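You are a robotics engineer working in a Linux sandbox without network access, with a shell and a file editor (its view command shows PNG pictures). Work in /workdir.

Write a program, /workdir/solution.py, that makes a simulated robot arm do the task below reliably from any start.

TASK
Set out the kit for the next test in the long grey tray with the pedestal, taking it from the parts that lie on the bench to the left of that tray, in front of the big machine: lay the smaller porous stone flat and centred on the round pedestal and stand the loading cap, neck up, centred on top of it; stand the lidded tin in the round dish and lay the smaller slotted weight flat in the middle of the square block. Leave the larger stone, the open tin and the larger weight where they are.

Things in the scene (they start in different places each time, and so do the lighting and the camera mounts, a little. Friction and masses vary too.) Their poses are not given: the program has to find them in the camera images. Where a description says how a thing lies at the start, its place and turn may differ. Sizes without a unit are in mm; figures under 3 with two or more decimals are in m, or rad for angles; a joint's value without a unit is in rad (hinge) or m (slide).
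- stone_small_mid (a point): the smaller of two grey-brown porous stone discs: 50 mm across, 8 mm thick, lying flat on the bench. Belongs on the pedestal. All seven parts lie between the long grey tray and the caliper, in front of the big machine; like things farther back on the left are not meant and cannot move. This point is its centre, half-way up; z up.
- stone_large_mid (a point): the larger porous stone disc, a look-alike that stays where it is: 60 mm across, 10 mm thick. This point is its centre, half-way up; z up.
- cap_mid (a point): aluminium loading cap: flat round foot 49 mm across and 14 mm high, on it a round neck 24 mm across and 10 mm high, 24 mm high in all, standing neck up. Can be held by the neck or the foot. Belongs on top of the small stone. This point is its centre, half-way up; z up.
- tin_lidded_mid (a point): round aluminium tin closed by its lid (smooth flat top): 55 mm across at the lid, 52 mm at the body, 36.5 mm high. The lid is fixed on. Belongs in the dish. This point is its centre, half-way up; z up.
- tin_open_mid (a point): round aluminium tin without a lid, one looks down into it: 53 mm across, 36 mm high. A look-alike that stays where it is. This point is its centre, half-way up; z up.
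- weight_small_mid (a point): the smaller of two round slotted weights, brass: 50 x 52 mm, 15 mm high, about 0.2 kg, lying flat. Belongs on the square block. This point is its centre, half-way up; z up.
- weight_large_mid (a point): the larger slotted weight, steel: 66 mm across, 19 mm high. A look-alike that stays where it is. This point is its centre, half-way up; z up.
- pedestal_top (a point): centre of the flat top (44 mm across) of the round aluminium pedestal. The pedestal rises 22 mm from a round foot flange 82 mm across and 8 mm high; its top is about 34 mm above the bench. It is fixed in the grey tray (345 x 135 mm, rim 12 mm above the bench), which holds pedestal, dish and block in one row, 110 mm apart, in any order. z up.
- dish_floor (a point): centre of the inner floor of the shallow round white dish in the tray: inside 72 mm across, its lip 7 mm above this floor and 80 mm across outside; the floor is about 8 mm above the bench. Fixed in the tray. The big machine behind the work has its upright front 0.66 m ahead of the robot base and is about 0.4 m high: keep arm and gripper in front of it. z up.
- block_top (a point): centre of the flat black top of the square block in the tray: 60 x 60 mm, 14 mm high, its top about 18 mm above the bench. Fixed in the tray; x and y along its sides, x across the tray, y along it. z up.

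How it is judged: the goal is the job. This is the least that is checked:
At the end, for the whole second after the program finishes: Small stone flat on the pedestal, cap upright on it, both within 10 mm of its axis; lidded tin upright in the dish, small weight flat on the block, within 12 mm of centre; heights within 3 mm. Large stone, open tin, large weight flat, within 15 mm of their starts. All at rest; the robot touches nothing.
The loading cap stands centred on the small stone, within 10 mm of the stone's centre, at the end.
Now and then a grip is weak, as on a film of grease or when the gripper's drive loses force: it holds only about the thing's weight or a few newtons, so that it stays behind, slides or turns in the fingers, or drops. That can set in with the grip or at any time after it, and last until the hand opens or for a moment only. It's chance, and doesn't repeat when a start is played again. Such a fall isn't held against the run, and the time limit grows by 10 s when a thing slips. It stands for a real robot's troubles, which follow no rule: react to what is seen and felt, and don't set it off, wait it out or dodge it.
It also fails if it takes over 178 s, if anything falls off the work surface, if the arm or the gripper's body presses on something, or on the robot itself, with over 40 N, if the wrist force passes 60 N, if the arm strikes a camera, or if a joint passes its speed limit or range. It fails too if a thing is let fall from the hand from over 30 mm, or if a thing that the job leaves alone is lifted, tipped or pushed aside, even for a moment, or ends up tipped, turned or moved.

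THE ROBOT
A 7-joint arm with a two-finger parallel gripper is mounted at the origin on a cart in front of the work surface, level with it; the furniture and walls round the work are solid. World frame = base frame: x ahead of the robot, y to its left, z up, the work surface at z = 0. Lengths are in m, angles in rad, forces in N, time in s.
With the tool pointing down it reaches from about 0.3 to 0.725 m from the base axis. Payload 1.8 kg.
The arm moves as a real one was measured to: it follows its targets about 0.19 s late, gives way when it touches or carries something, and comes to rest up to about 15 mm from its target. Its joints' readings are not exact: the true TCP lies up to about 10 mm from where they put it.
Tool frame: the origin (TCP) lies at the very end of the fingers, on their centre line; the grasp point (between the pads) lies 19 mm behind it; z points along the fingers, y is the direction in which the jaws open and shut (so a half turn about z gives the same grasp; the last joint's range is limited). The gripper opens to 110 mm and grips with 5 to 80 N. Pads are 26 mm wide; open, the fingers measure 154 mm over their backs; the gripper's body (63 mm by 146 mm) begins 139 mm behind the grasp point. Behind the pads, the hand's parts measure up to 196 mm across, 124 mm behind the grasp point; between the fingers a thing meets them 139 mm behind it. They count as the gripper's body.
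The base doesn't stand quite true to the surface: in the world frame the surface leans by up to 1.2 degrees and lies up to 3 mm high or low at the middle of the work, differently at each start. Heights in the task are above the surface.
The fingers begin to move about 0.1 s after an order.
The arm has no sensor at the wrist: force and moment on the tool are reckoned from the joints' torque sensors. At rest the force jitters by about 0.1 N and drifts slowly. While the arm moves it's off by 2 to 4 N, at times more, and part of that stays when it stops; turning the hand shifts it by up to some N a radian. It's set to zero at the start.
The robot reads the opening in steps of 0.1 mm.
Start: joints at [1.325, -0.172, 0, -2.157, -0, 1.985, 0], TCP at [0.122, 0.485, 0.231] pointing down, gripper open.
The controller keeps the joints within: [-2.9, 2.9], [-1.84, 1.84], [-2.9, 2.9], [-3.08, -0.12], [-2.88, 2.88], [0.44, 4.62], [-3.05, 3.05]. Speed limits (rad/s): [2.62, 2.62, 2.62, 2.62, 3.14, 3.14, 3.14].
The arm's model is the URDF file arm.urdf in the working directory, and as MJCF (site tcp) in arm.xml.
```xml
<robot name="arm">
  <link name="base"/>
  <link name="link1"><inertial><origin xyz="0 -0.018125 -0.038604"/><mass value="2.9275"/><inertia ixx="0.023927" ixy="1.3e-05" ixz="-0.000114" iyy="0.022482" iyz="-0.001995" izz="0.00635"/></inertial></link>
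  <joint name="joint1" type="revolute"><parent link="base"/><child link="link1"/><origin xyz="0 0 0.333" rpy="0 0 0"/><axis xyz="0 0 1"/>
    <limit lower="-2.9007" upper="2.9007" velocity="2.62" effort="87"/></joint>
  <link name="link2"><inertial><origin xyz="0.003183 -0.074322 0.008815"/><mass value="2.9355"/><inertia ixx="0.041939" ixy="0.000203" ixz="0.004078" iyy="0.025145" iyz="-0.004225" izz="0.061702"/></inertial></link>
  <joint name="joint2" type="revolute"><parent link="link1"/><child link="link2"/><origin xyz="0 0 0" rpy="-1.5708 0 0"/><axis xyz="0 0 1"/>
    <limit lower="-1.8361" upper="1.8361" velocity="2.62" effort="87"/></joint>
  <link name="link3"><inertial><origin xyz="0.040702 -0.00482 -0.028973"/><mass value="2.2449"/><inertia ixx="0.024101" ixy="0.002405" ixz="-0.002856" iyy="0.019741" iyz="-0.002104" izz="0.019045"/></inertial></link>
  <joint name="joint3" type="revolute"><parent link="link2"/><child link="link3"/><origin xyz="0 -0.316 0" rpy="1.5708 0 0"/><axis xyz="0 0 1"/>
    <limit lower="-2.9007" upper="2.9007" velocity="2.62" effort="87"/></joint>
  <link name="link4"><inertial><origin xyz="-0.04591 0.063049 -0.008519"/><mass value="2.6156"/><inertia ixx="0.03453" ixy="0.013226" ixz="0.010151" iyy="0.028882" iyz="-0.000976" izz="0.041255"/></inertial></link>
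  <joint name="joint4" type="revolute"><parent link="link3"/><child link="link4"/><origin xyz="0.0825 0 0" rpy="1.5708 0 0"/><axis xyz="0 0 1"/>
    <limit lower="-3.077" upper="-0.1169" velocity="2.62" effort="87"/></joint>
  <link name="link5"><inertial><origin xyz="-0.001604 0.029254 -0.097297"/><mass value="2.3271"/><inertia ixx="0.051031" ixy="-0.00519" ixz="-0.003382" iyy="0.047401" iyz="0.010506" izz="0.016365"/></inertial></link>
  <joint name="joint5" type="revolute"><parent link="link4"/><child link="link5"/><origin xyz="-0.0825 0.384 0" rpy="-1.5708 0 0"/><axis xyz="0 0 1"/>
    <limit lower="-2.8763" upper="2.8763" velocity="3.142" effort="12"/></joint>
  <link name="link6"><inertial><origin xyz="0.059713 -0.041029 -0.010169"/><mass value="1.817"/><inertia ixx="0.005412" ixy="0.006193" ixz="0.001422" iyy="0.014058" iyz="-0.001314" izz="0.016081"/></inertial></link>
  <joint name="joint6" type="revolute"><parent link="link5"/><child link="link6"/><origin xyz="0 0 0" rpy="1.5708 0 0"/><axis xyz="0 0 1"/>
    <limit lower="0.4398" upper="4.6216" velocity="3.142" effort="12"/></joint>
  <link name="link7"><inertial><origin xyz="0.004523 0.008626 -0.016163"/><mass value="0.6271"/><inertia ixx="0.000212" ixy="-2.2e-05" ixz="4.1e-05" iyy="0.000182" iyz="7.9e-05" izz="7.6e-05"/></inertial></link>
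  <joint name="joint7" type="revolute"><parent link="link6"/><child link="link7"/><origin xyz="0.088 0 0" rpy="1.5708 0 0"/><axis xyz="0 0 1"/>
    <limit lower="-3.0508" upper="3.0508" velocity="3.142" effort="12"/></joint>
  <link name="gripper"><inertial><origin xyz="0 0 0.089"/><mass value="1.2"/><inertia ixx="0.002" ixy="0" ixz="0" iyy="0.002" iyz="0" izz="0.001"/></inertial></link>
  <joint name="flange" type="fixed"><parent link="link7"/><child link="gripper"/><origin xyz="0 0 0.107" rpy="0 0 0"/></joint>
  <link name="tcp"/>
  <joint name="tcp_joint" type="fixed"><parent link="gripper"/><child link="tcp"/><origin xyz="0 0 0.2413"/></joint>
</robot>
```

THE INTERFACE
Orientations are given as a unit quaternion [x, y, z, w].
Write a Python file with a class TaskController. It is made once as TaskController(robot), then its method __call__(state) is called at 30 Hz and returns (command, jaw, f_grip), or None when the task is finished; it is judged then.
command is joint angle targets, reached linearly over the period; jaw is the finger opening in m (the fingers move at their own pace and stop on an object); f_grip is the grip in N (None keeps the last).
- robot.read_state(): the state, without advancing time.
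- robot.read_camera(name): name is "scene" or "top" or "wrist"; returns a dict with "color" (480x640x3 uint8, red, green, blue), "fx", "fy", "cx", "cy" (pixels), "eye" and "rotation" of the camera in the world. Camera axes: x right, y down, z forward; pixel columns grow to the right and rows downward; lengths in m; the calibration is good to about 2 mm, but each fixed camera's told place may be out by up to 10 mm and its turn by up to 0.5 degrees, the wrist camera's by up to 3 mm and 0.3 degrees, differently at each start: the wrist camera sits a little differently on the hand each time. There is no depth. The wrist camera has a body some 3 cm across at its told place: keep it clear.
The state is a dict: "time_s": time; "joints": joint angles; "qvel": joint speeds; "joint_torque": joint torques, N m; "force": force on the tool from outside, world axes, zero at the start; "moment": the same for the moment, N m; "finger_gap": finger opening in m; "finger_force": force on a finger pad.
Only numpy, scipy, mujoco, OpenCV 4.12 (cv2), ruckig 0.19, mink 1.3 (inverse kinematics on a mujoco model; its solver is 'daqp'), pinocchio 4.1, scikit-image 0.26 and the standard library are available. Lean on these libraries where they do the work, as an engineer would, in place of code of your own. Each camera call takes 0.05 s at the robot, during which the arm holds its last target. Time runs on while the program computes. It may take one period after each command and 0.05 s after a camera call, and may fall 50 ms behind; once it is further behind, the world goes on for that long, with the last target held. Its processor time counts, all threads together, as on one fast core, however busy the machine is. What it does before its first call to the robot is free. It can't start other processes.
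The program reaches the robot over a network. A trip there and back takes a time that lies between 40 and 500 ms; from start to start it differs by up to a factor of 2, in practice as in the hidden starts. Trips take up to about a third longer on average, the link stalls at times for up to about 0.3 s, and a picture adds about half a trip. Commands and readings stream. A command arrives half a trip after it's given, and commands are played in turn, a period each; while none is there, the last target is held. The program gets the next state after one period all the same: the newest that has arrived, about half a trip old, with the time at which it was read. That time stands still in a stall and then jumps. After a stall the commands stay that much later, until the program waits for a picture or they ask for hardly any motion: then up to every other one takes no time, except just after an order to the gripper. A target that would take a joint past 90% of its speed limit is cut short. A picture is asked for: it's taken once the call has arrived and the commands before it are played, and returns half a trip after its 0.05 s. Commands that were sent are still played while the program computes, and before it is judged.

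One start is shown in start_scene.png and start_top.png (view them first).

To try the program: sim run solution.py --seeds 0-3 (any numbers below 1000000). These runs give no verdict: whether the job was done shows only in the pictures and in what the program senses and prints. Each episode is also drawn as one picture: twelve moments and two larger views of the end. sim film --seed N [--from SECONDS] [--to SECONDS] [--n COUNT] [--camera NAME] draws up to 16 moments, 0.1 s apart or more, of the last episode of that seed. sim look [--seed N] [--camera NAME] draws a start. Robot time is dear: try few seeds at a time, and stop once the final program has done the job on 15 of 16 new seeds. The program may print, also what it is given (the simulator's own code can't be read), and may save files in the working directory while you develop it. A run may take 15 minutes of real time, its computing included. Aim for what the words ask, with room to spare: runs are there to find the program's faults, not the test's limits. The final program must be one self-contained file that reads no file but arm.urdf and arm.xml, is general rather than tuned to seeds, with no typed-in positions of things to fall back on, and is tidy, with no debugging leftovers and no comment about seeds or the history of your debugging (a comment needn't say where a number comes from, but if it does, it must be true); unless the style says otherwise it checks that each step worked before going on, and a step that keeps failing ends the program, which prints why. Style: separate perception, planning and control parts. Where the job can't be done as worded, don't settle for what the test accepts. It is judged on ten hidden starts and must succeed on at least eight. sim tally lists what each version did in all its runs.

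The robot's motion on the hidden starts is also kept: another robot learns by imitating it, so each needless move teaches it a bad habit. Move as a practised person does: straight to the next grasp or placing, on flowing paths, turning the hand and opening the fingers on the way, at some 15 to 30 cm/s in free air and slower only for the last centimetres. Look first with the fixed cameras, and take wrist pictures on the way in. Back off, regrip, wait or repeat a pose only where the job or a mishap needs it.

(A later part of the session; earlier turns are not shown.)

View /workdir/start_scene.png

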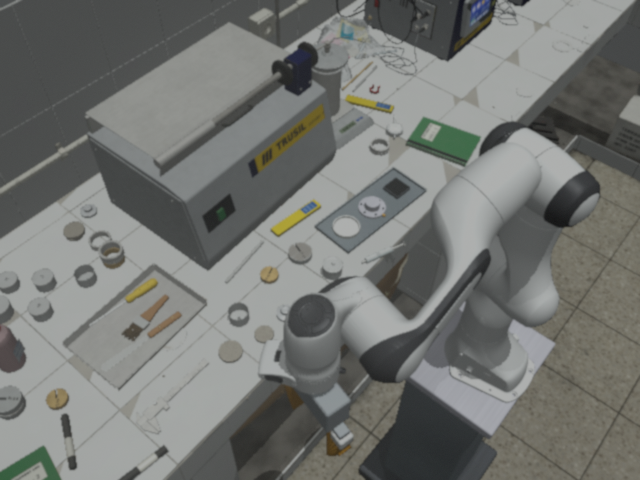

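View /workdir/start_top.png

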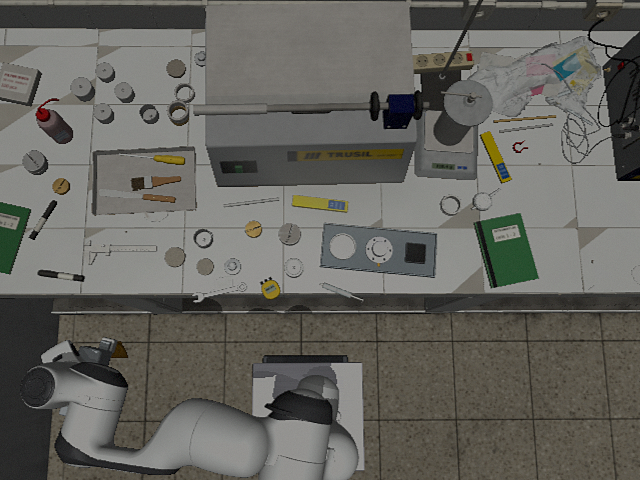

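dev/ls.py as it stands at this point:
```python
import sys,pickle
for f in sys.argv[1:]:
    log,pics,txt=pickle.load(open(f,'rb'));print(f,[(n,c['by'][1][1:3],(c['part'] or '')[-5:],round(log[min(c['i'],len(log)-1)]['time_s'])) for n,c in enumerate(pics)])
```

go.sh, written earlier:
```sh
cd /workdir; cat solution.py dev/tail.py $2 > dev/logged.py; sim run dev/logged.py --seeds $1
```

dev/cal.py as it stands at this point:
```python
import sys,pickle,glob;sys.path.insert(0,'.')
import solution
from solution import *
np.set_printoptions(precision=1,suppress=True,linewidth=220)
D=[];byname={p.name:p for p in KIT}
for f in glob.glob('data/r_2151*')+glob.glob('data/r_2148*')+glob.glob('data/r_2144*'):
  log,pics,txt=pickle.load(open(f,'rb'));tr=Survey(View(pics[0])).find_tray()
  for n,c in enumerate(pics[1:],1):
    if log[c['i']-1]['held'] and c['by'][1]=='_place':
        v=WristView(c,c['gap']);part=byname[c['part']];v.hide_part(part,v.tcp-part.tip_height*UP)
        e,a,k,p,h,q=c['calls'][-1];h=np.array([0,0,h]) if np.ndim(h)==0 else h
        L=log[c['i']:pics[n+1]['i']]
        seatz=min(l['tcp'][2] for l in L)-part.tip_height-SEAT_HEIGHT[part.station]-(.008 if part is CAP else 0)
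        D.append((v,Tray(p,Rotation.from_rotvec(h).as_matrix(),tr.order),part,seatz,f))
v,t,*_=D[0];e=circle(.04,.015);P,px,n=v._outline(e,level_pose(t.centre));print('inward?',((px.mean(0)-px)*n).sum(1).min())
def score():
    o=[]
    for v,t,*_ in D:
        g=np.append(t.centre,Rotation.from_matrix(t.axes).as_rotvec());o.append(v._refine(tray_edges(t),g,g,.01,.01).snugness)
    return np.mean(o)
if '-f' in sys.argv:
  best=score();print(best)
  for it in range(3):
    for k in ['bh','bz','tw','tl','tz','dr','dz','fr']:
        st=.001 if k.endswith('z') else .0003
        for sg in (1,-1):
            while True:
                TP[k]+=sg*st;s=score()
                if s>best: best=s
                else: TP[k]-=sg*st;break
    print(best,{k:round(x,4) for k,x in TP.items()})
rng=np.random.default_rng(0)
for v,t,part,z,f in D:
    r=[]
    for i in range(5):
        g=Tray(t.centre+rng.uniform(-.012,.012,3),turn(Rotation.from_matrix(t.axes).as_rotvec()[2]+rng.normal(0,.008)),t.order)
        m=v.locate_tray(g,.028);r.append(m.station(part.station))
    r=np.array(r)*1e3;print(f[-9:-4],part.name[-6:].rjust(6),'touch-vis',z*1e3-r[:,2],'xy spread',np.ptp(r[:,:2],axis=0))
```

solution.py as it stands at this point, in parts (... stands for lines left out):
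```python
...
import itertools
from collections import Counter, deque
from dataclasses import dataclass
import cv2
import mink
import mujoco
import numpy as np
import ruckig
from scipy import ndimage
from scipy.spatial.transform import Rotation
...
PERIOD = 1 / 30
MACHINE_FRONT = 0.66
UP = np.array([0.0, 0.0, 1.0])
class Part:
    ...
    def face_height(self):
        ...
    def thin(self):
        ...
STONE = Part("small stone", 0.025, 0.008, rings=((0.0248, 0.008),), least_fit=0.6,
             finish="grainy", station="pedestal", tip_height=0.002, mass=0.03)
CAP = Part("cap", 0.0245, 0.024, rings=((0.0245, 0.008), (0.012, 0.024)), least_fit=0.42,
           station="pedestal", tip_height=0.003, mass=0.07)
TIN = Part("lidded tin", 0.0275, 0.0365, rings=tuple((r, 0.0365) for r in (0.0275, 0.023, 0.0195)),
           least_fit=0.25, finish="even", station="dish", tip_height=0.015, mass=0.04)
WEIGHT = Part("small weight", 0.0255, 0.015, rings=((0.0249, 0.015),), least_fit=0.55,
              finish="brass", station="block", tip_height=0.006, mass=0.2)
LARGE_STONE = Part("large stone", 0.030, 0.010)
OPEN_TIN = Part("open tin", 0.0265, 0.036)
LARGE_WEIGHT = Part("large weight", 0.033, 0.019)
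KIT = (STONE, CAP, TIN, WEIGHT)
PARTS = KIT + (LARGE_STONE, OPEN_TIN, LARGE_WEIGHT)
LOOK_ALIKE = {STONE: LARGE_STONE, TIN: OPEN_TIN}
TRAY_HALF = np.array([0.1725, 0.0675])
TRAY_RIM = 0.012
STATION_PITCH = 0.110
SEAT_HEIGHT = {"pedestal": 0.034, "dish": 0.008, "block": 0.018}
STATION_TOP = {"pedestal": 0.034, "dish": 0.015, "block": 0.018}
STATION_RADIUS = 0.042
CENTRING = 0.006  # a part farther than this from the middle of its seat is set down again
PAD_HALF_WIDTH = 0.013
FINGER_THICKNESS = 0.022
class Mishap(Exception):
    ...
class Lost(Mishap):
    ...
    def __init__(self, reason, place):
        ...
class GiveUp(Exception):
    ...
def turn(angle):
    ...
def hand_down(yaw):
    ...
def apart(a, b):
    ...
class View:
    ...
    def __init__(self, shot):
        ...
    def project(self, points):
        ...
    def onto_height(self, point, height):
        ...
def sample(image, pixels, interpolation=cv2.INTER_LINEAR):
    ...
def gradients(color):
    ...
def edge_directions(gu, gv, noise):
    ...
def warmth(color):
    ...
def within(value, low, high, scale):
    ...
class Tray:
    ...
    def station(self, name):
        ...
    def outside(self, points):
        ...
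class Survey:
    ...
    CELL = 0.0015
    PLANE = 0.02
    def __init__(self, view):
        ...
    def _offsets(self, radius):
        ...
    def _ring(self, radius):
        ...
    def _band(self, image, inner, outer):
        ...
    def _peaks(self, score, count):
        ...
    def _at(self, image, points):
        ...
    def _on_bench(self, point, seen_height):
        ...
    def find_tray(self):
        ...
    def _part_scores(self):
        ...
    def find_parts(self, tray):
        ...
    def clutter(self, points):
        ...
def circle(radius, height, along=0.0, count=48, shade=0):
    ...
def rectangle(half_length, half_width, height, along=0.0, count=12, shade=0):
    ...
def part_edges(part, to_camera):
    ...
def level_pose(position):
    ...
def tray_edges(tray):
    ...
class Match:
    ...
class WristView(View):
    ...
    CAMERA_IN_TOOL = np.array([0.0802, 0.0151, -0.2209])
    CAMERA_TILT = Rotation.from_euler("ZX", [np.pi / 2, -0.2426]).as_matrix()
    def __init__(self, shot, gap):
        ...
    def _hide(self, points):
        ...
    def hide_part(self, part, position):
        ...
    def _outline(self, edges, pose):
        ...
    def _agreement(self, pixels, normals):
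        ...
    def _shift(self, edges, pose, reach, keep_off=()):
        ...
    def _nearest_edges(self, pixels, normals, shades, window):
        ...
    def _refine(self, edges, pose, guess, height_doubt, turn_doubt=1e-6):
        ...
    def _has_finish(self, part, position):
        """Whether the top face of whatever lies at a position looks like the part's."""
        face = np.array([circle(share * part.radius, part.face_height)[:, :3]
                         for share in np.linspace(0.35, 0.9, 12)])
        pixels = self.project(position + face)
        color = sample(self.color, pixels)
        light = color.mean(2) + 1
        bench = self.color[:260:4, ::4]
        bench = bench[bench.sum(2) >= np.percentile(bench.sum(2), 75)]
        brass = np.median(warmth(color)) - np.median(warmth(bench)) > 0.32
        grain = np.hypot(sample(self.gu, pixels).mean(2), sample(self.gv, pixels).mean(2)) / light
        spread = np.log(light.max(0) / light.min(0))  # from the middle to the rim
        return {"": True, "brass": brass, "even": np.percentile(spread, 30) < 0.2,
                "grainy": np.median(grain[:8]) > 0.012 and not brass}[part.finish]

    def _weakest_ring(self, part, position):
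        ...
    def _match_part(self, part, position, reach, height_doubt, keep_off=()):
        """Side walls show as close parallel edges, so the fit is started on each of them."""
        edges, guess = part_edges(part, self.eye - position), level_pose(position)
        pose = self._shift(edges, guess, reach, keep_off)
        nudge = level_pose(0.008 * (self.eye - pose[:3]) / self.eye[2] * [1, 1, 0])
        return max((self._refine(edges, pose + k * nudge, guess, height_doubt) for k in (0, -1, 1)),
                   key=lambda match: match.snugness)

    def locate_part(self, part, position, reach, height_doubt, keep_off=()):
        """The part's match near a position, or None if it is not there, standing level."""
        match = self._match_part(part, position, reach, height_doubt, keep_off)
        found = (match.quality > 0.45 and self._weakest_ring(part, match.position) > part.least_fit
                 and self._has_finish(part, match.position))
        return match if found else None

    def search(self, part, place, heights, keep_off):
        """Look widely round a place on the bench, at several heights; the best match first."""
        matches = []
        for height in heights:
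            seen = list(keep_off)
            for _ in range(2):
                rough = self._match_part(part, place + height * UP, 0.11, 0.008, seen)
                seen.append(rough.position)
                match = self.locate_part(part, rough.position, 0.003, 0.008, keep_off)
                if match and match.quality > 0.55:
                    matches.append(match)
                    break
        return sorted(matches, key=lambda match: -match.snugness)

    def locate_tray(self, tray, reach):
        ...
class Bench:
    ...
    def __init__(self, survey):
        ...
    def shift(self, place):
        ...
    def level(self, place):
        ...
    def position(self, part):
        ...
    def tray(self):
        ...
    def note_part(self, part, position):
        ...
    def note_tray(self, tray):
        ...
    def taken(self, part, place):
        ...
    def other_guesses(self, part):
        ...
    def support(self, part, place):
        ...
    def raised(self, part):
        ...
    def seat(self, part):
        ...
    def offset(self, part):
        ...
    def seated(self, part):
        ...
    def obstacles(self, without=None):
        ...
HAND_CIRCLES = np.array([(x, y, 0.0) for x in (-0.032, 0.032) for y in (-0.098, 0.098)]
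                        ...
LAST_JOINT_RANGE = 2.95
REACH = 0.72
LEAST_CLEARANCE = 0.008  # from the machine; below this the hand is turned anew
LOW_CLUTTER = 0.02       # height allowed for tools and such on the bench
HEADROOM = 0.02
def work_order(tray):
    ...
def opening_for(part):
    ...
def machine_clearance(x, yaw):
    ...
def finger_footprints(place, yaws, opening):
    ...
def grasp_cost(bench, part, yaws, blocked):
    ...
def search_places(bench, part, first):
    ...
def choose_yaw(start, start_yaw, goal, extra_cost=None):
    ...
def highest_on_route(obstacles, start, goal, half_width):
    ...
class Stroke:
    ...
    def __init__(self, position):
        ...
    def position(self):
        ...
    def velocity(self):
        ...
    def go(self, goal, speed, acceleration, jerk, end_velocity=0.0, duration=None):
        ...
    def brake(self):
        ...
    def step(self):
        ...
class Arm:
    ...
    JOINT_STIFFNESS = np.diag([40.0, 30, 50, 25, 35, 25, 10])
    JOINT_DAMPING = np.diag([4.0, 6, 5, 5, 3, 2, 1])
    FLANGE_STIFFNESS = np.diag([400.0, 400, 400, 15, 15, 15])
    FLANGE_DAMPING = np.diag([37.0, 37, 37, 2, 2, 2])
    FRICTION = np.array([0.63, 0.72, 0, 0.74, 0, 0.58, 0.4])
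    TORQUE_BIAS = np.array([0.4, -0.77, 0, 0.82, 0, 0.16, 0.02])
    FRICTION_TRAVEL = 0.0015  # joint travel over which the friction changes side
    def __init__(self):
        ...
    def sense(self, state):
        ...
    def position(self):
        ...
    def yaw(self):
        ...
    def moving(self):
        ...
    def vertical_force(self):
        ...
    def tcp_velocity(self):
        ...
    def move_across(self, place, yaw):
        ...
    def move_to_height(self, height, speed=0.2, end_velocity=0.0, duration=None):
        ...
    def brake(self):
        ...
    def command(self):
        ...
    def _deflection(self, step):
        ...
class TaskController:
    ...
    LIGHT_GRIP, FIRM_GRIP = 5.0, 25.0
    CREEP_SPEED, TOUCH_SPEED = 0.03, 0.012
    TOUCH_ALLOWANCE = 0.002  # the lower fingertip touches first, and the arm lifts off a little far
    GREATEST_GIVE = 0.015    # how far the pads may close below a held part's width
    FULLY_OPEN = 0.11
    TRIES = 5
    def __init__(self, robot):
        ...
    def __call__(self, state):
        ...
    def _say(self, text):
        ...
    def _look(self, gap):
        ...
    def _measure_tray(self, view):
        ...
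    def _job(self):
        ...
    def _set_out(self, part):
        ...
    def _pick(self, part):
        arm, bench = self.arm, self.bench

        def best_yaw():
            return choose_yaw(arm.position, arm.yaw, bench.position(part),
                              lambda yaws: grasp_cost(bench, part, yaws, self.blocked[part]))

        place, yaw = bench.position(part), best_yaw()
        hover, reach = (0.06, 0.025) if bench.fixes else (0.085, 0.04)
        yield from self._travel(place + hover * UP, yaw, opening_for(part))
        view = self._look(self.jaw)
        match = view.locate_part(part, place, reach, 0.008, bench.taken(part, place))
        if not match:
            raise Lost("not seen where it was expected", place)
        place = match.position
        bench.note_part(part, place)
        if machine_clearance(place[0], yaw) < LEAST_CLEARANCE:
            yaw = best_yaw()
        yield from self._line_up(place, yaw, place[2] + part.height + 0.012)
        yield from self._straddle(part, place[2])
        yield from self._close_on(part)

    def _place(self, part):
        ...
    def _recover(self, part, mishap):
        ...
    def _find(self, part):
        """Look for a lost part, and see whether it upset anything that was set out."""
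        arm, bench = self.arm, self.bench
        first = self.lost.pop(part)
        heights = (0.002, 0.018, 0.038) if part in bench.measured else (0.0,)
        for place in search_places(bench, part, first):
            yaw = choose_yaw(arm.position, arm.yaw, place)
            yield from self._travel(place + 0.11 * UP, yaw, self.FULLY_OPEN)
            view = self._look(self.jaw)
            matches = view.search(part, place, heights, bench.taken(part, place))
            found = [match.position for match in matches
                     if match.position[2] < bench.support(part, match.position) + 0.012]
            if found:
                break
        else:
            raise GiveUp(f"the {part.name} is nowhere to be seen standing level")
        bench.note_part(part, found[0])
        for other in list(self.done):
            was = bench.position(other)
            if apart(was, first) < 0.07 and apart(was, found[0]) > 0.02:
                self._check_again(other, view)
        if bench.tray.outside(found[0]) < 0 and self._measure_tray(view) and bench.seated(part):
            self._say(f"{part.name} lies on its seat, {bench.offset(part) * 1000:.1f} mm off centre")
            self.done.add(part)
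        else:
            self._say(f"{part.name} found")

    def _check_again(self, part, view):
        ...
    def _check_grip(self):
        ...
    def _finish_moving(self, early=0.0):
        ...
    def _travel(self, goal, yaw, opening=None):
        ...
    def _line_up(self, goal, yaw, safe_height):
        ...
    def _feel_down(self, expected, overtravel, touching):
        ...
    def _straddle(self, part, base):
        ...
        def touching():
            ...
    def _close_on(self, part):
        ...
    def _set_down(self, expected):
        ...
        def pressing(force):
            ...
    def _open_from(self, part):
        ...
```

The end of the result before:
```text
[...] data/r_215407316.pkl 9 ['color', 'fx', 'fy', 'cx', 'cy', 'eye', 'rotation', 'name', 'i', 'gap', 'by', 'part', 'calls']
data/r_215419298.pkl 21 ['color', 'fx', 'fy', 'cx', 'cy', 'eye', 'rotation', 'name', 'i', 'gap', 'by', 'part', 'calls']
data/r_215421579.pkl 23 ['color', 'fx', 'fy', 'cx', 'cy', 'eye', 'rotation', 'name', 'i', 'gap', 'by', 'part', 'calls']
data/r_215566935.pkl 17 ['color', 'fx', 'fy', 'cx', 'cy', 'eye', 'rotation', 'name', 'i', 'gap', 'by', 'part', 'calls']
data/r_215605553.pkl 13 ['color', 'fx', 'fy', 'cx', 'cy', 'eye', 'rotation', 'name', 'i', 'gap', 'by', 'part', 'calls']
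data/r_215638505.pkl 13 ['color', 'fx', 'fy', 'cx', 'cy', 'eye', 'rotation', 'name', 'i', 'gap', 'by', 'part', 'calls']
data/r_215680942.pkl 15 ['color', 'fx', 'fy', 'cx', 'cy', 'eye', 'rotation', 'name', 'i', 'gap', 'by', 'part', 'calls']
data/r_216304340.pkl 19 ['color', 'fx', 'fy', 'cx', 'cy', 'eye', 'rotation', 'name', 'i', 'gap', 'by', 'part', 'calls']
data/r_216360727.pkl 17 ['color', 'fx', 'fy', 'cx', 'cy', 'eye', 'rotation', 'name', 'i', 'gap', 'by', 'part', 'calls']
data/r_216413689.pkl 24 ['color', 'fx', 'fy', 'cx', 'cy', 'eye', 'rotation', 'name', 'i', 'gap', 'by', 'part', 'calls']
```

```bash
cd /workdir && cat > dev/tins.py <<'E'
import sys,pickle,glob;sys.path.insert(0,'.')
from solution import *
np.set_printoptions(precision=2,suppress=True,linewidth=220)
R=[]
for f in sorted(glob.glob('data/r_*.pkl')):
  log,pics,txt=pickle.load(open(f,'rb'))
  b=Bench(Survey(View(pics[0])));moved=False
  for n,c in enumerate(pics[1:],1):
    v=WristView(c,c['gap']);L=log[min(c['i'],len(log))-1]
    if c['part']=='lidded tin' and c['by'][1]=='_place': moved=True
    items=[]
    for o in (TIN,OPEN_TIN):
        if o is TIN and moved: continue
        items.append((o.name,b.position(o),.035,.008))
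    if c['part']=='lidded tin' and moved and c['calls'] and c['by'][1]!='_find': items.append(('lid2',c['calls'][0][3],.003,.002))
    for name,p,r,d in items:
        u=v.project(p+.03*UP)
        if not(60<u[0]<580 and 60<u[1]<380) or v.open[int(u[1]),int(u[0])]==0: continue
        m=v._match_part(TIN,p,r,d)
        if m.quality<.4: continue
        R.append((name,c,m,v._weakest_ring(TIN,m.position),v._has_finish(TIN,m.position)))
pickle.dump([(a,{k:c[k] for k in c if k!='calls'},m.position,m.quality,w,h) for a,c,m,w,h in R],open('data/tins.pkl','wb'))
for key in ('open tin','lid'):
  T=[]
  for name,c,m,w,h in R:
    if not name.startswith(key): continue
    v=WristView(c,c['gap']);u=v.project(m.position+.0365*UP);s=v.focal[0]/((m.position+.0365*UP-v.eye)@v.axes[:,2])*.04
    im=cv2.resize(cv2.getRectSubPix(c['color'][...,::-1].copy(),(int(2*s),int(2*s)),tuple(map(float,u))),(150,150))
    cv2.putText(im,'%.2f %.2f %d'%(m.quality,w,h),(2,12),0,.45,(0,0,255));T.append(im)
  T+=[T[0]*0]*(-len(T)%13)
  cv2.imwrite('/tmp/%s.png'%key[:3],np.vstack([np.hstack(T[i:i+13]) for i in range(0,len(T),13)]))
E
python dev/tins.py
```

View /tmp/ope.png

View /tmp/lid.png

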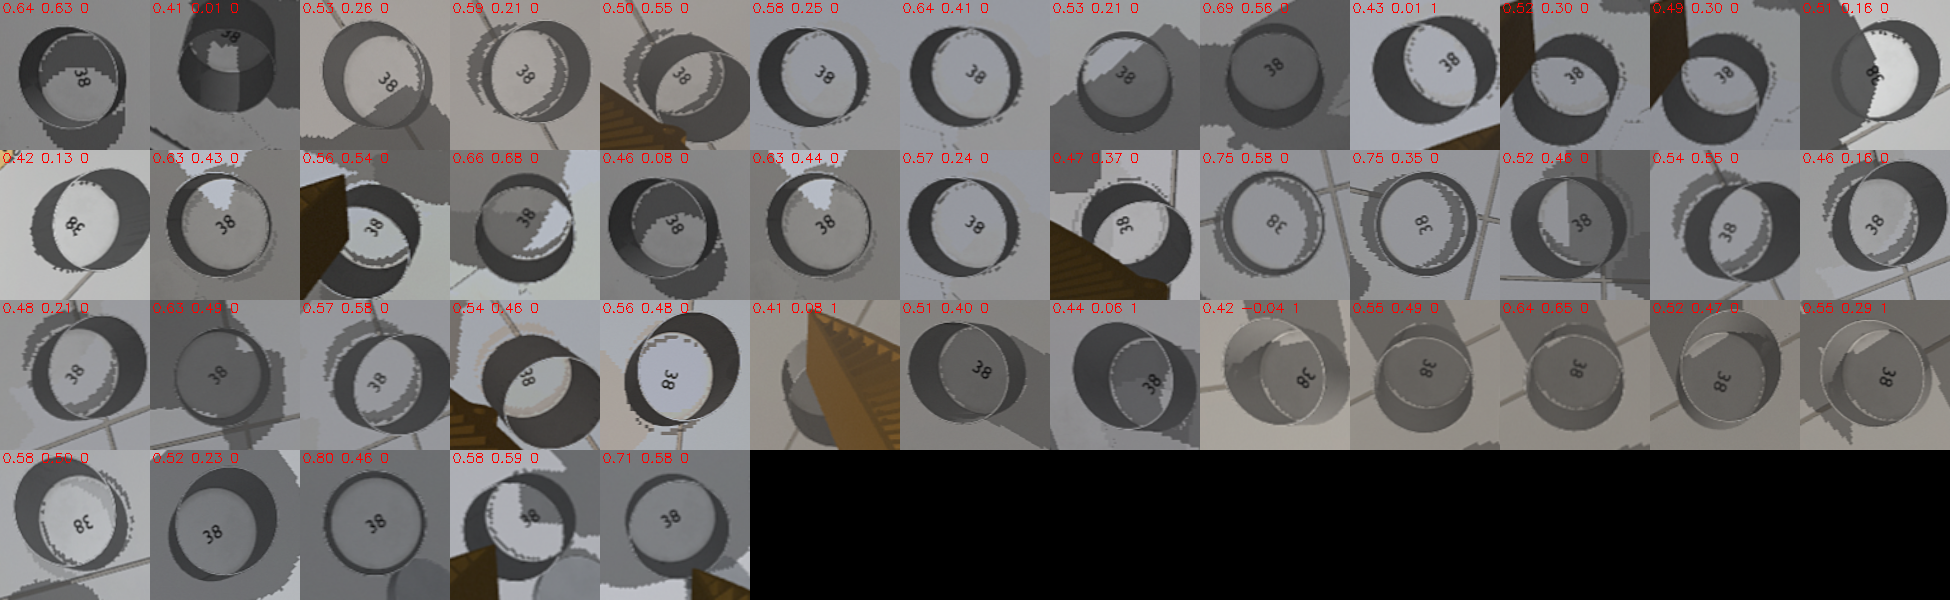

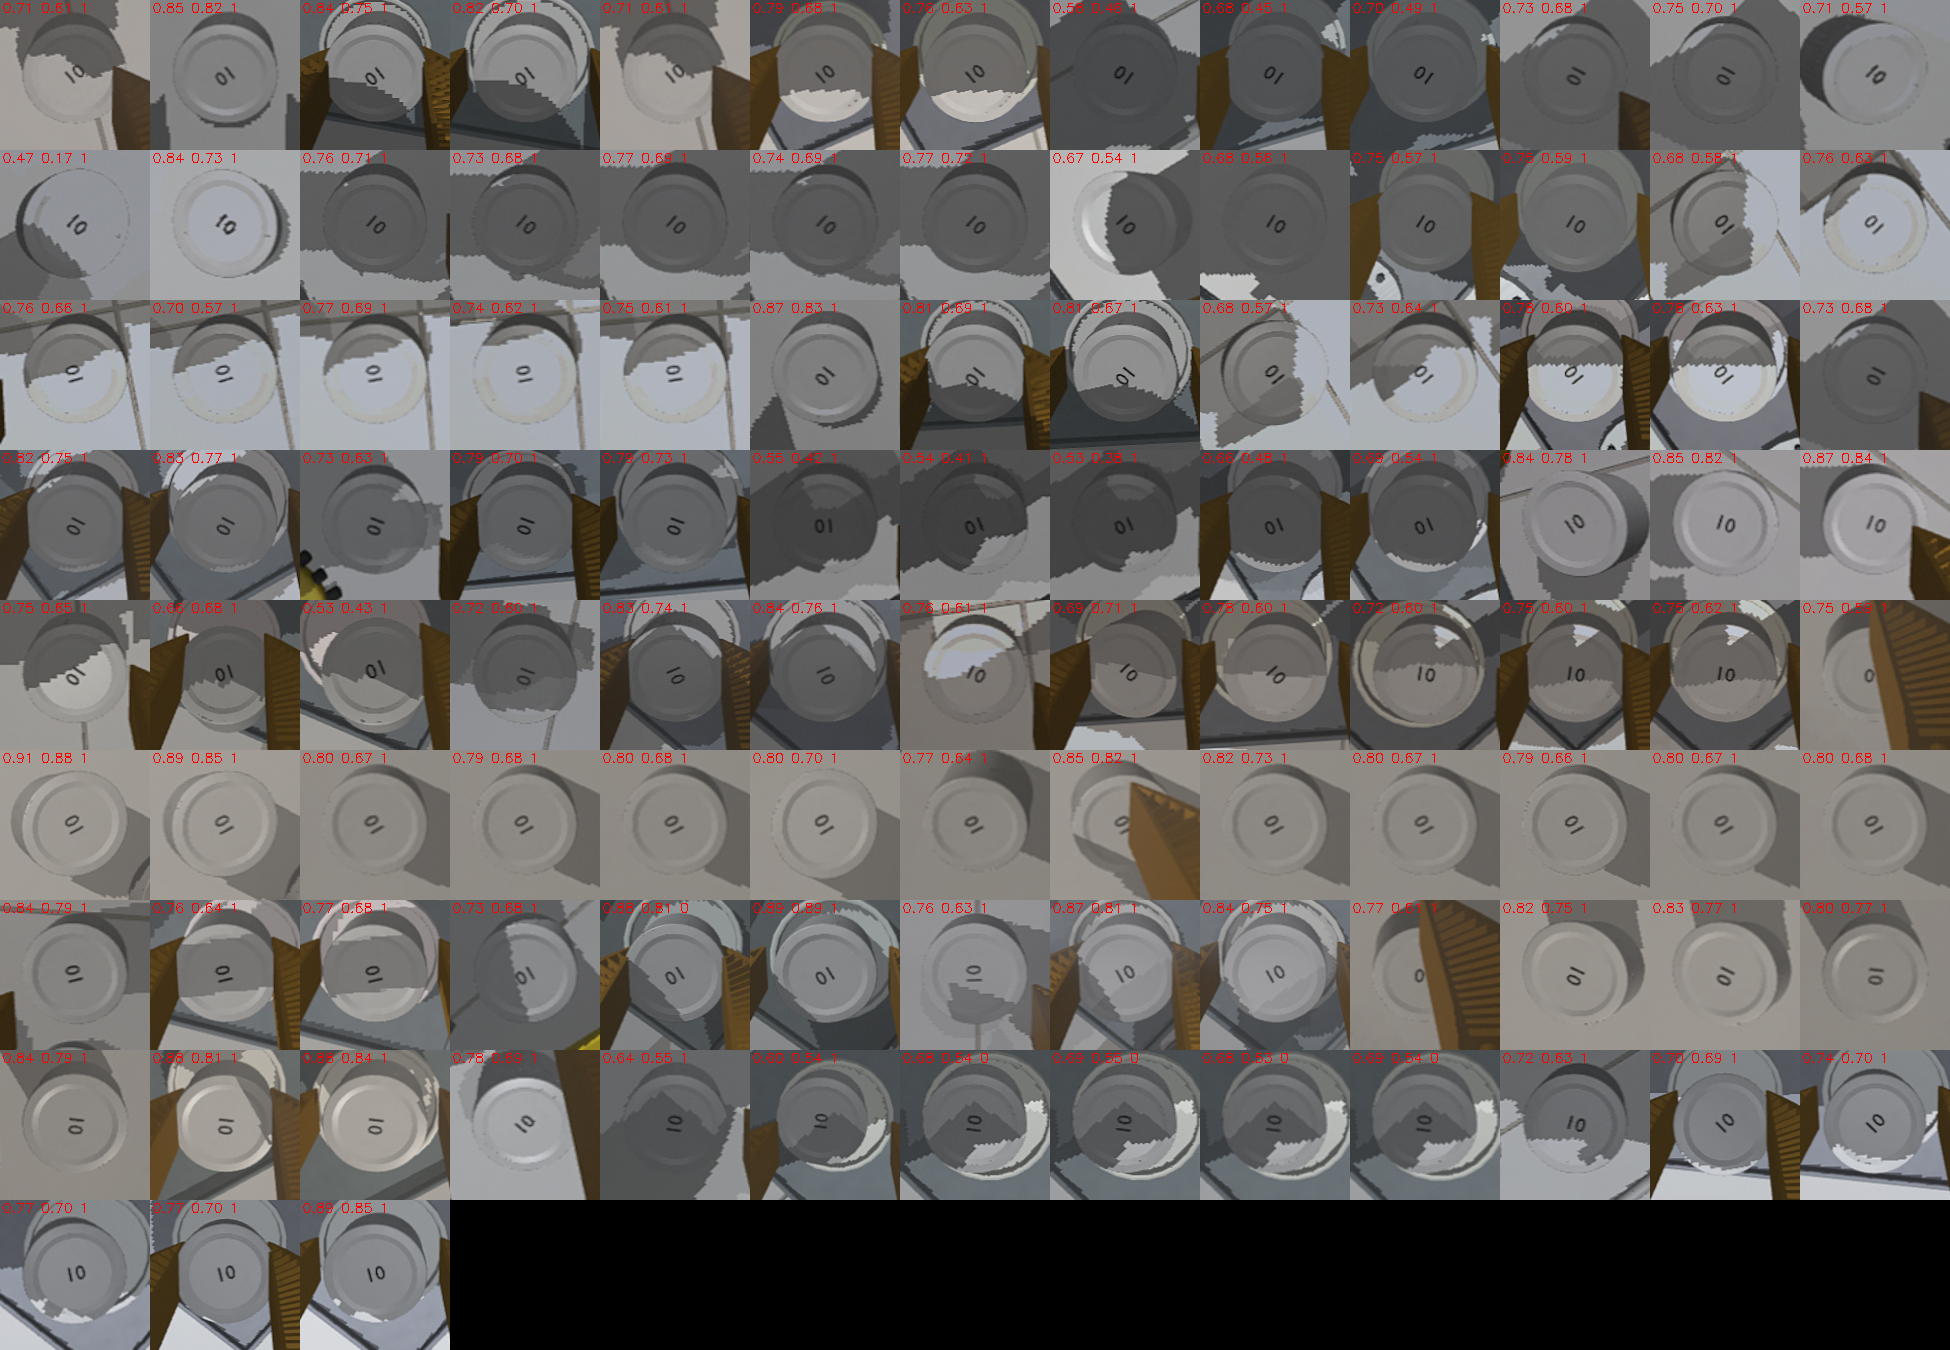

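```bash
cd /workdir && cat > /tmp/t.py <<'E'
import sys,pickle;sys.path.insert(0,'.')
from solution import *
np.set_printoptions(precision=2,suppress=True,linewidth=220)
R=pickle.load(open('data/tins.pkl','rb'));F={}
for name,c,p,q,w,h in R:
    if q<.45 or w<.25: continue
    v=WristView(c,c['gap'])
    face=np.array([circle(s*TIN.radius,TIN.height)[:,:3] for s in np.linspace(.35,.9,12)])
    l=np.log(sample(v.color,v.project(p+face)).mean(2)+1)
    f={'old30':np.percentile(np.ptp(l,axis=0),30),'old15':np.percentile(np.ptp(l,axis=0),15)}
    drop=(np.maximum.accumulate(l,0)-l).max(0)
    sg=np.median(l[:4],0)-l[-3:].min(0)
    sg2=np.median(l[:4],0)-l[-2:].mean(0)
    for k in (20,30,40,50,60):
        f['drop%d'%k]=np.percentile(drop,k);f['sg%d'%k]=np.percentile(sg,k);f['sgg%d'%k]=np.percentile(sg2,k)
    for k in f: F.setdefault(k,{}).setdefault(name[:3],[]).append(f[k])
for k in sorted(F): print(k,np.sort(F[k]['lid'])[-7:],np.sort(F[k]['ope'])[:6])
E
python /tmp/t.py
```

```text
drop20 [0.1  0.1  0.11 0.11 0.13 0.13 0.16] [0.05 0.09 0.13 0.18 0.23 0.23]
drop30 [0.12 0.12 0.13 0.14 0.14 0.17 0.2 ] [0.1  0.12 0.2  0.24 0.27 0.28]
drop40 [0.15 0.15 0.15 0.15 0.15 0.19 0.22] [0.16 0.19 0.24 0.28 0.33 0.36]
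drop50 [0.16 0.16 0.17 0.18 0.18 0.21 0.22] [0.18 0.24 0.26 0.3  0.37 0.39]
drop60 [0.2  0.22 0.23 0.25 0.25 0.26 0.31] [0.3  0.3  0.31 0.35 0.39 0.41]
old15 [0.13 0.14 0.14 0.14 0.15 0.15 0.17] [0.09 0.11 0.2  0.23 0.28 0.29]
old30 [0.17 0.19 0.22 0.22 0.22 0.23 0.23] [0.19 0.24 0.27 0.27 0.35 0.43]
sg20 [0.08 0.08 0.08 0.08 0.09 0.1  0.11] [-0.42 -0.21 -0.12 -0.05 -0.03  0.02]
sg30 [0.09 0.09 0.09 0.09 0.1  0.11 0.12] [-0.17 -0.02 -0.01  0.02  0.09  0.12]
sg40 [0.1  0.11 0.11 0.11 0.13 0.14 0.15] [-0.04  0.01  0.06  0.12  0.13  0.14]
sg50 [0.12 0.13 0.13 0.14 0.15 0.16 0.19] [0.03 0.14 0.15 0.16 0.19 0.35]
sg60 [0.15 0.16 0.16 0.17 0.17 0.21 0.25] [0.07 0.16 0.16 0.24 0.34 0.37]
sgg20 [0.   0.   0.01 0.01 0.02 0.03 0.06] [-0.91 -0.77 -0.65 -0.55 -0.47 -0.44]
sgg30 [0.02 0.02 0.04 0.04 0.05 0.05 0.07] [-0.9  -0.57 -0.42 -0.32 -0.28 -0.24]
sgg40 [0.04 0.04 0.04 0.06 0.08 0.08 0.13] [-0.7  -0.2  -0.    0.01  0.09  0.1 ]
sgg50 [0.06 0.07 0.08 0.08 0.1  0.1  0.14] [-0.03  0.01  0.03  0.07  0.12  0.12]
sgg60 [0.08 0.09 0.1  0.1  0.11 0.15 0.15] [0.03 0.13 0.13 0.15 0.19 0.24]
```

```bash
cd /workdir && python - <<'E'
s=open('solution.py').read()
def rep(a,b):
    global s
    assert s.count(a)==1,(a,s.count(a)); s=s.replace(a,b)
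rep('np.percentile(spread, 30) < 0.2','np.percentile(spread, 15) < 0.18')
rep('''    def locate_part(self, part, position, reach, height_doubt, keep_off=()):
        """The part's match near a position, or None if it is not there, standing level."""
        match = self._match_part(part, position, reach, height_doubt, keep_off)
        found = (match.quality > 0.45 and self._weakest_ring(part, match.position) > part.least_fit
                 and self._has_finish(part, match.position))
''','''    def locate_part(self, part, position, reach, height_doubt, keep_off=(), identified=True):
        """The part's match near a position, or None if it is not there, standing level.

        Shadows can hide a finish, so it is asked for only until the part is identified.
        """
        match = self._match_part(part, position, reach, height_doubt, keep_off)
        found = (match.quality > 0.45 and self._weakest_ring(part, match.position) > part.least_fit
                 and (identified or self._has_finish(part, match.position)))
''')
rep('''                match = self.locate_part(part, rough.position, 0.003, 0.008, keep_off)
''','''                match = self.locate_part(part, rough.position, 0.003, 0.008, keep_off,
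                                         identified=False)
''')
rep('''        match = view.locate_part(part, place, reach, 0.008, bench.taken(part, place))
''','''        match = view.locate_part(part, place, reach, 0.008, bench.taken(part, place),
                                 identified=part in bench.measured)
''')
rep('''            self._say(f"{part.name} lies on its seat, {bench.offset(part) * 1000:.1f} mm off centre")''',
'''            self._say(f"{part.name} is on its seat, {bench.offset(part) * 1000:.1f} mm off centre")''')
open('solution.py','w').write(s)
E
awk 'length>100{print NR": "$0}' solution.py; python -c "import solution"; python -m pyflakes solution.py 2>&1 | head; python dev/ls.py data/r_216413689.pkl; python - <<'E'
import pickle
log,pics,txt=pickle.load(open('/workdir/data/r_216413689.pkl','rb'));print(txt)
E
```

```text
data/r_216413689.pkl [(0, '_c', '', 0), (1, 'pi', 'd tin', 3), (2, 'fi', 'd tin', 8), (3, 'pi', 'd tin', 10), (4, 'pl', 'd tin', 13), (5, 'pl', 'd tin', 16), (6, 'pi', 'd tin', 18), (7, 'pl', 'd tin', 19), (8, 'pl', 'd tin', 21), (9, 'pi', 'eight', 25), (10, 'fi', 'eight', 29), (11, 'pi', 'eight', 30), (12, 'pl', 'eight', 34), (13, 'pl', 'eight', 36), (14, 'pi', 'stone', 40), (15, 'fi', 'stone', 45), (16, 'pi', 'stone', 47), (17, 'pl', 'stone', 52), (18, 'pl', 'stone', 54), (19, 'pi', 'cap', 56), (20, 'fi', 'cap', 61), (21, 'fi', 'cap', 63), (22, 'fi', 'cap', 65), (23, 'fi', 'cap', 67)]
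[(170, 'FORCED DROP at 0.71'), (178, 'lidded tin: it slipped from the fingers'), (221, 'lidded tin found'), (349, 'lidded tin hangs low or askew: letting it settle in a light grip'), (398, 'lidded tin: it came to lie 6 mm off centre'), (532, 'lidded tin set down 4.1 mm off centre'), (705, 'FORCED DROP at 0.24'), (713, 'small weight: it slipped from the fingers'), (757, 'small weight found'), (943, 'small weight set down 1.1 mm off centre'), (1137, 'FORCED DROP at 0.18'), (1145, 'small stone: it slipped from the fingers'), (1188, 'small stone found'), (1401, 'small stone set down 0.9 mm off centre'), (1549, 'FORCED DROP at 0.60'), (1557, 'cap: it slipped from the fingers'), (1691, 'giving up: the cap is nowhere to be seen standing level')]
```

```bash
cd /workdir && sim run solution.py --seeds 300-303
```

```text
seed 300: ran (42.71 s, 0.42 s of it while the program computed)
  peaks (forces smoothed over 0.04 s; joint_speed as a share of its limit): {'wrist_N': 5.16, 'joint_speed': 0.43}
  printed:
      9.8 s  small weight set down 1.1 mm off centre
     19.2 s  small stone set down 0.6 mm off centre
     30.7 s  cap set down 2.0 mm off centre
     40.0 s  lidded tin set down 0.8 mm off centre
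     40.0 s  the kit is set out
seed 301: ran (46.08 s, 0.98 s of it while the program computed)
  peaks (forces smoothed over 0.04 s; joint_speed as a share of its limit): {'wrist_N': 7.61, 'joint_speed': 0.32}
  printed:
      9.8 s  small weight set down 1.2 mm off centre
     18.3 s  lidded tin set down 0.4 mm off centre
     20.4 s  small stone: not seen where it was expected
     27.2 s  small stone found
     34.0 s  small stone set down 0.8 mm off centre
     43.6 s  cap set down 1.9 mm off centre
     43.6 s  the kit is set out
seed 302: ran (51.74 s, 1.27 s of it while the program computed)
  peaks (forces smoothed over 0.04 s; joint_speed as a share of its limit): {'wrist_N': 6.17, 'joint_speed': 0.24}
  printed:
      3.3 s  small stone: not seen where it was expected
      6.5 s  small stone found
     15.1 s  small stone set down 0.8 mm off centre
     25.2 s  cap set down 1.5 mm off centre
     30.6 s  lidded tin: it slipped from the fingers
     32.3 s  lidded tin found
     40.0 s  lidded tin set down 1.0 mm off centre
     49.0 s  small weight set down 3.0 mm off centre
     49.0 s  the kit is set out
seed 303: ran (40.83 s, 0.44 s of it while the program computed)
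  peaks (forces smoothed over 0.04 s; joint_speed as a share of its limit): {'wrist_N': 6.25, 'joint_speed': 0.24}
  printed:
      9.8 s  small weight set down 0.9 mm off centre
     19.4 s  lidded tin set down 1.1 mm off centre
     28.1 s  small stone set down 0.8 mm off centre
     36.1 s  cap hangs low or askew: letting it settle in a light grip
     38.1 s  cap set down 3.9 mm off centre
     38.1 s  the kit is set out
seed 300 drawn, picture: /workdir/pics/film_32_300.png
seed 301 drawn, picture: /workdir/pics/film_32_301.png
seed 302 drawn, picture: /workdir/pics/film_32_302.png
seed 303 drawn, picture: /workdir/pics/film_32_303.png
4 run
```

View /workdir/pics/film_32_301.png

```bash
cd /workdir && sim film --seed 301 --from 20 --to 28 --n 8 --camera wrist; sim film --seed 302 --from 3 --to 7 --n 6 --camera wrist; sim look --seed 301 --camera top; sim look --seed 302 --camera top
```

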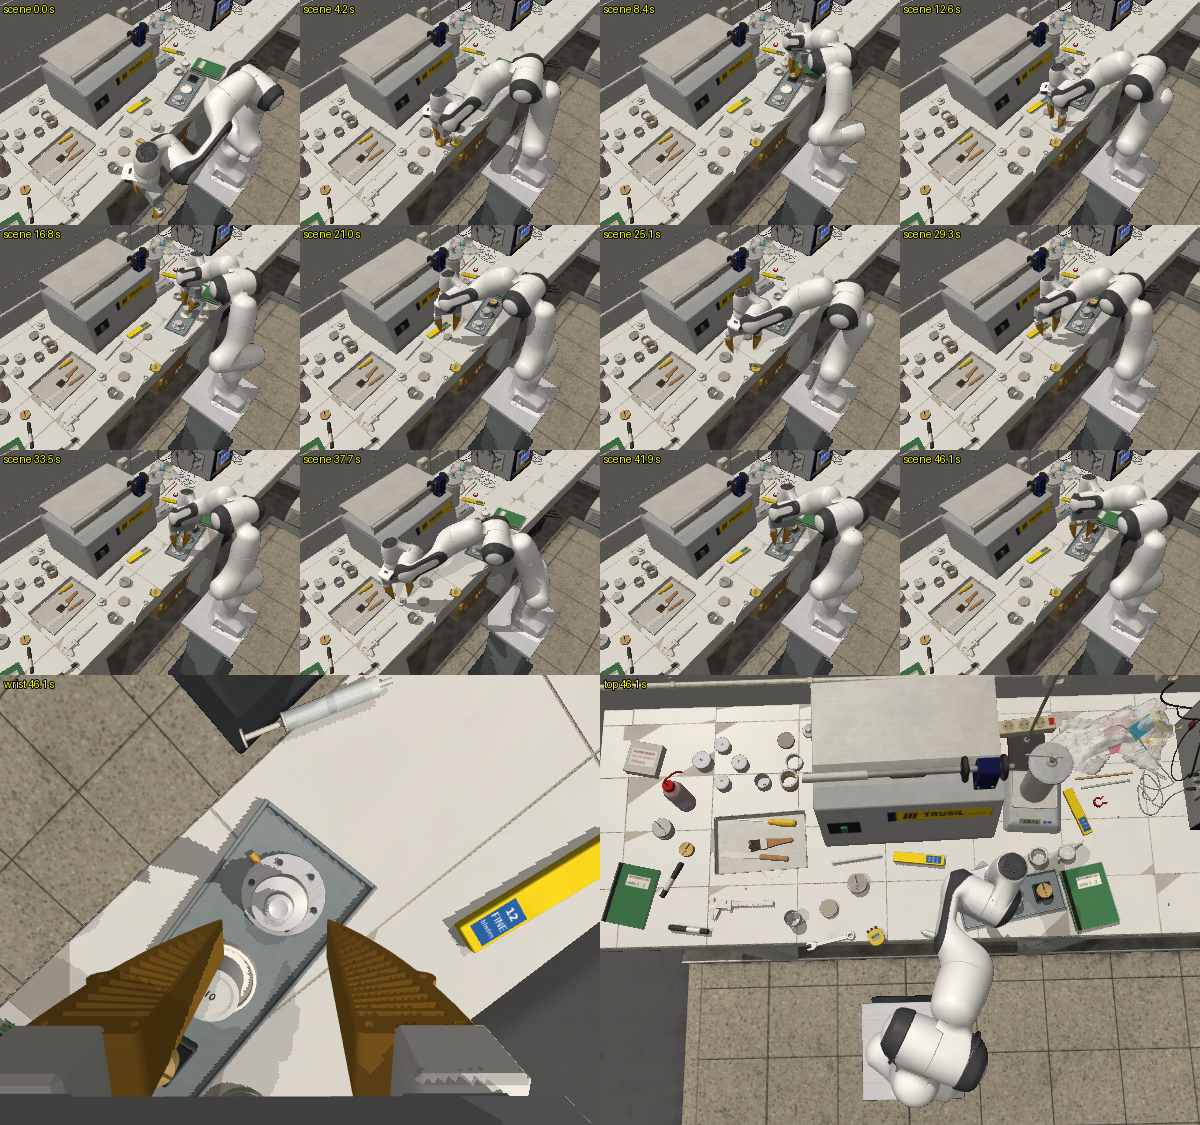

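```text
picture: /workdir/pics/part_0_301.png
picture: /workdir/pics/part_1_302.png
picture: /workdir/pics/look_165.png
picture: /workdir/pics/look_166.png
```

View /workdir/pics/part_0_301.png

View /workdir/pics/part_1_302.png

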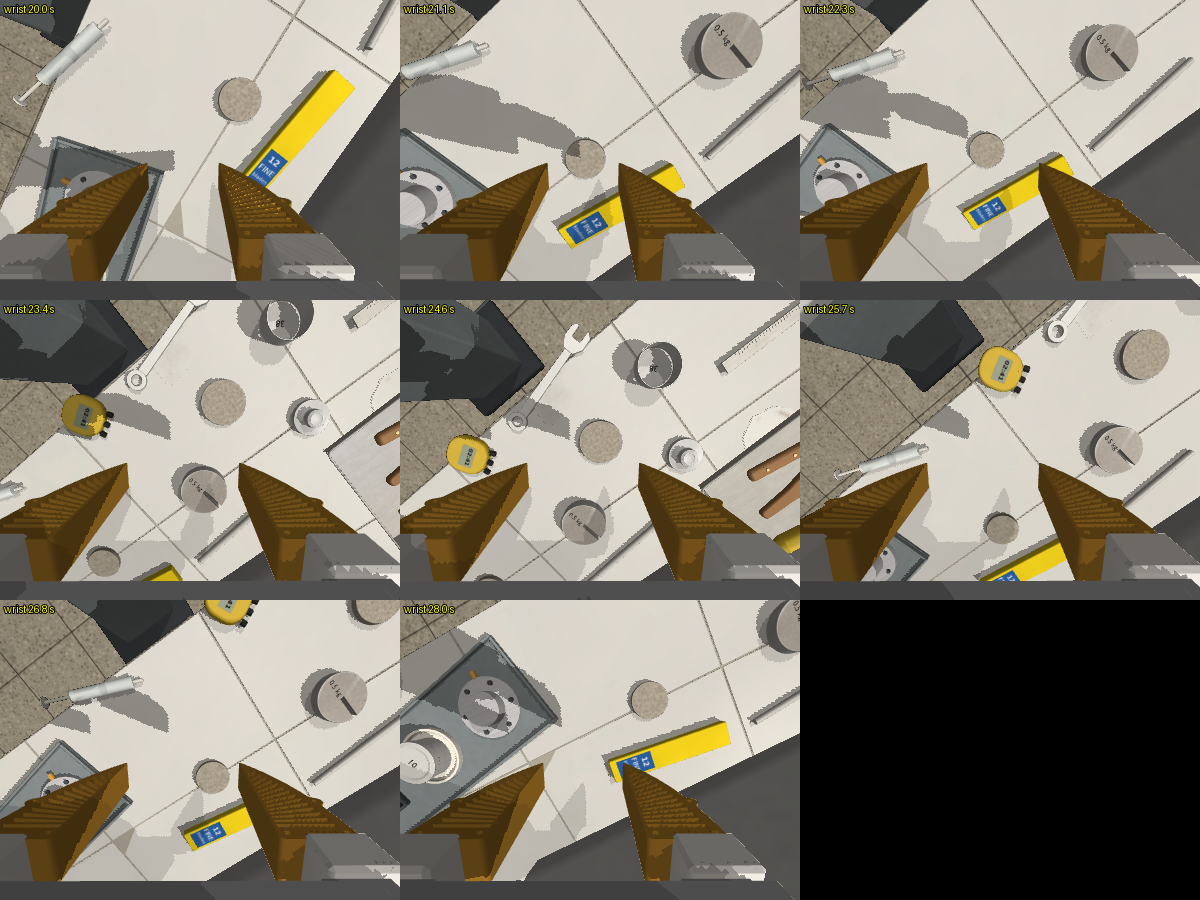

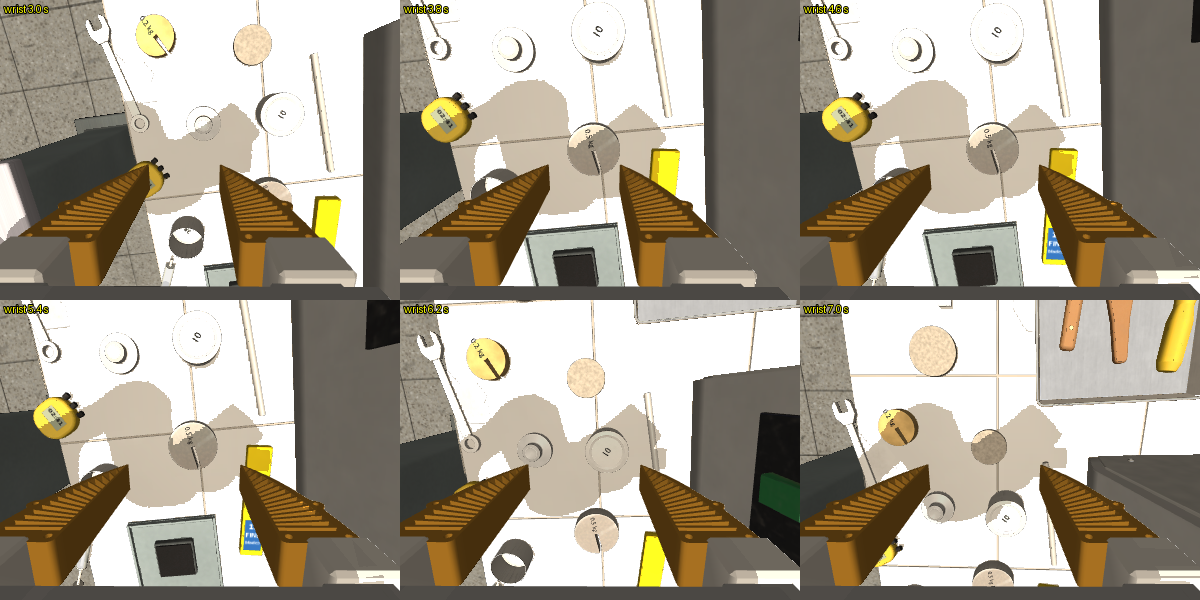

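```bash
cd /workdir && cat > dev/stop.py <<'E'

_B3=TaskController
class TaskController(_B3):
    def __call__(s,st):
        if STONE in (s.bench.measured if s.bench else ()): s._dump();return None
        return super().__call__(st)
E
bash dev/go.sh 301-302 dev/stop.py; cat dev/lab.py
```

```text
seed 301: ran (42.76 s, 1.85 s of it while the program computed)
  peaks (forces smoothed over 0.04 s; joint_speed as a share of its limit): {'wrist_N': 4.69, 'joint_speed': 0.47}
  printed:
      4.5 s  small weight: it slipped from the fingers
      5.8 s  small weight found
      8.7 s  small weight: the fingers closed to 28 mm
      9.8 s  small weight found
     13.0 s  small weight: it slipped from the fingers
     14.4 s  small weight found
     22.3 s  small weight set down 1.2 mm off centre
     31.1 s  lidded tin set down 0.3 mm off centre
     33.3 s  small stone: not seen where it was expected
     41.0 s  small stone found
    data/r_216762256.pkl
seed 302: ran (8.48 s, 0.5 s of it while the program computed)
  peaks (forces smoothed over 0.04 s; joint_speed as a share of its limit): {'wrist_N': 2.0, 'joint_speed': 0.24}
  printed:
      3.3 s  small stone: not seen where it was expected
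      6.5 s  small stone found
    data/r_216712187.pkl
seed 301 drawn, picture: /workdir/pics/film_34_301.png
seed 302 drawn, picture: /workdir/pics/film_34_302.png
2 run
import sys,pickle,os;sys.path.insert(0,'.')
from solution import *
np.set_printoptions(precision=2,suppress=True,linewidth=220)
T=pickle.load(open('data/tops.pkl','rb'))
new={}
old=pickle.load(open('data/lab.pkl','rb')) if os.path.exists('data/lab.pkl') else None
M=[]
for s,c in T.items():
    sv=Survey(View(c));b=Bench(sv);new[s]=[b.position(p) for p in PARTS]
    if old:
        bad=[p.name for p,a,o in zip(PARTS,new[s],old[s]) if apart(a,o)>.012]
        if bad: print(s,bad,[np.array(b.candidates[p])[:,:2].ravel() for p in PARTS if p.name in bad])
if not old:
    pickle.dump(new,open('data/lab.pkl','wb'));ims=[]
    for s in (204,234):
        sv=Survey(View(T[s]));b=Bench(sv)
        for p in (CAP,TIN,OPEN_TIN): print(s,p.name,np.array(b.candidates[p])[:,:2].ravel())
        im=sample(sv.view.color,sv.view.project(sv.points),cv2.INTER_CUBIC)[::-1,::-1,::-1][:,60:480];ims.append(cv2.resize(im,None,fx=2.2,fy=2.2)*1.4)
    cv2.imwrite('/tmp/z.png',np.hstack(ims))
```

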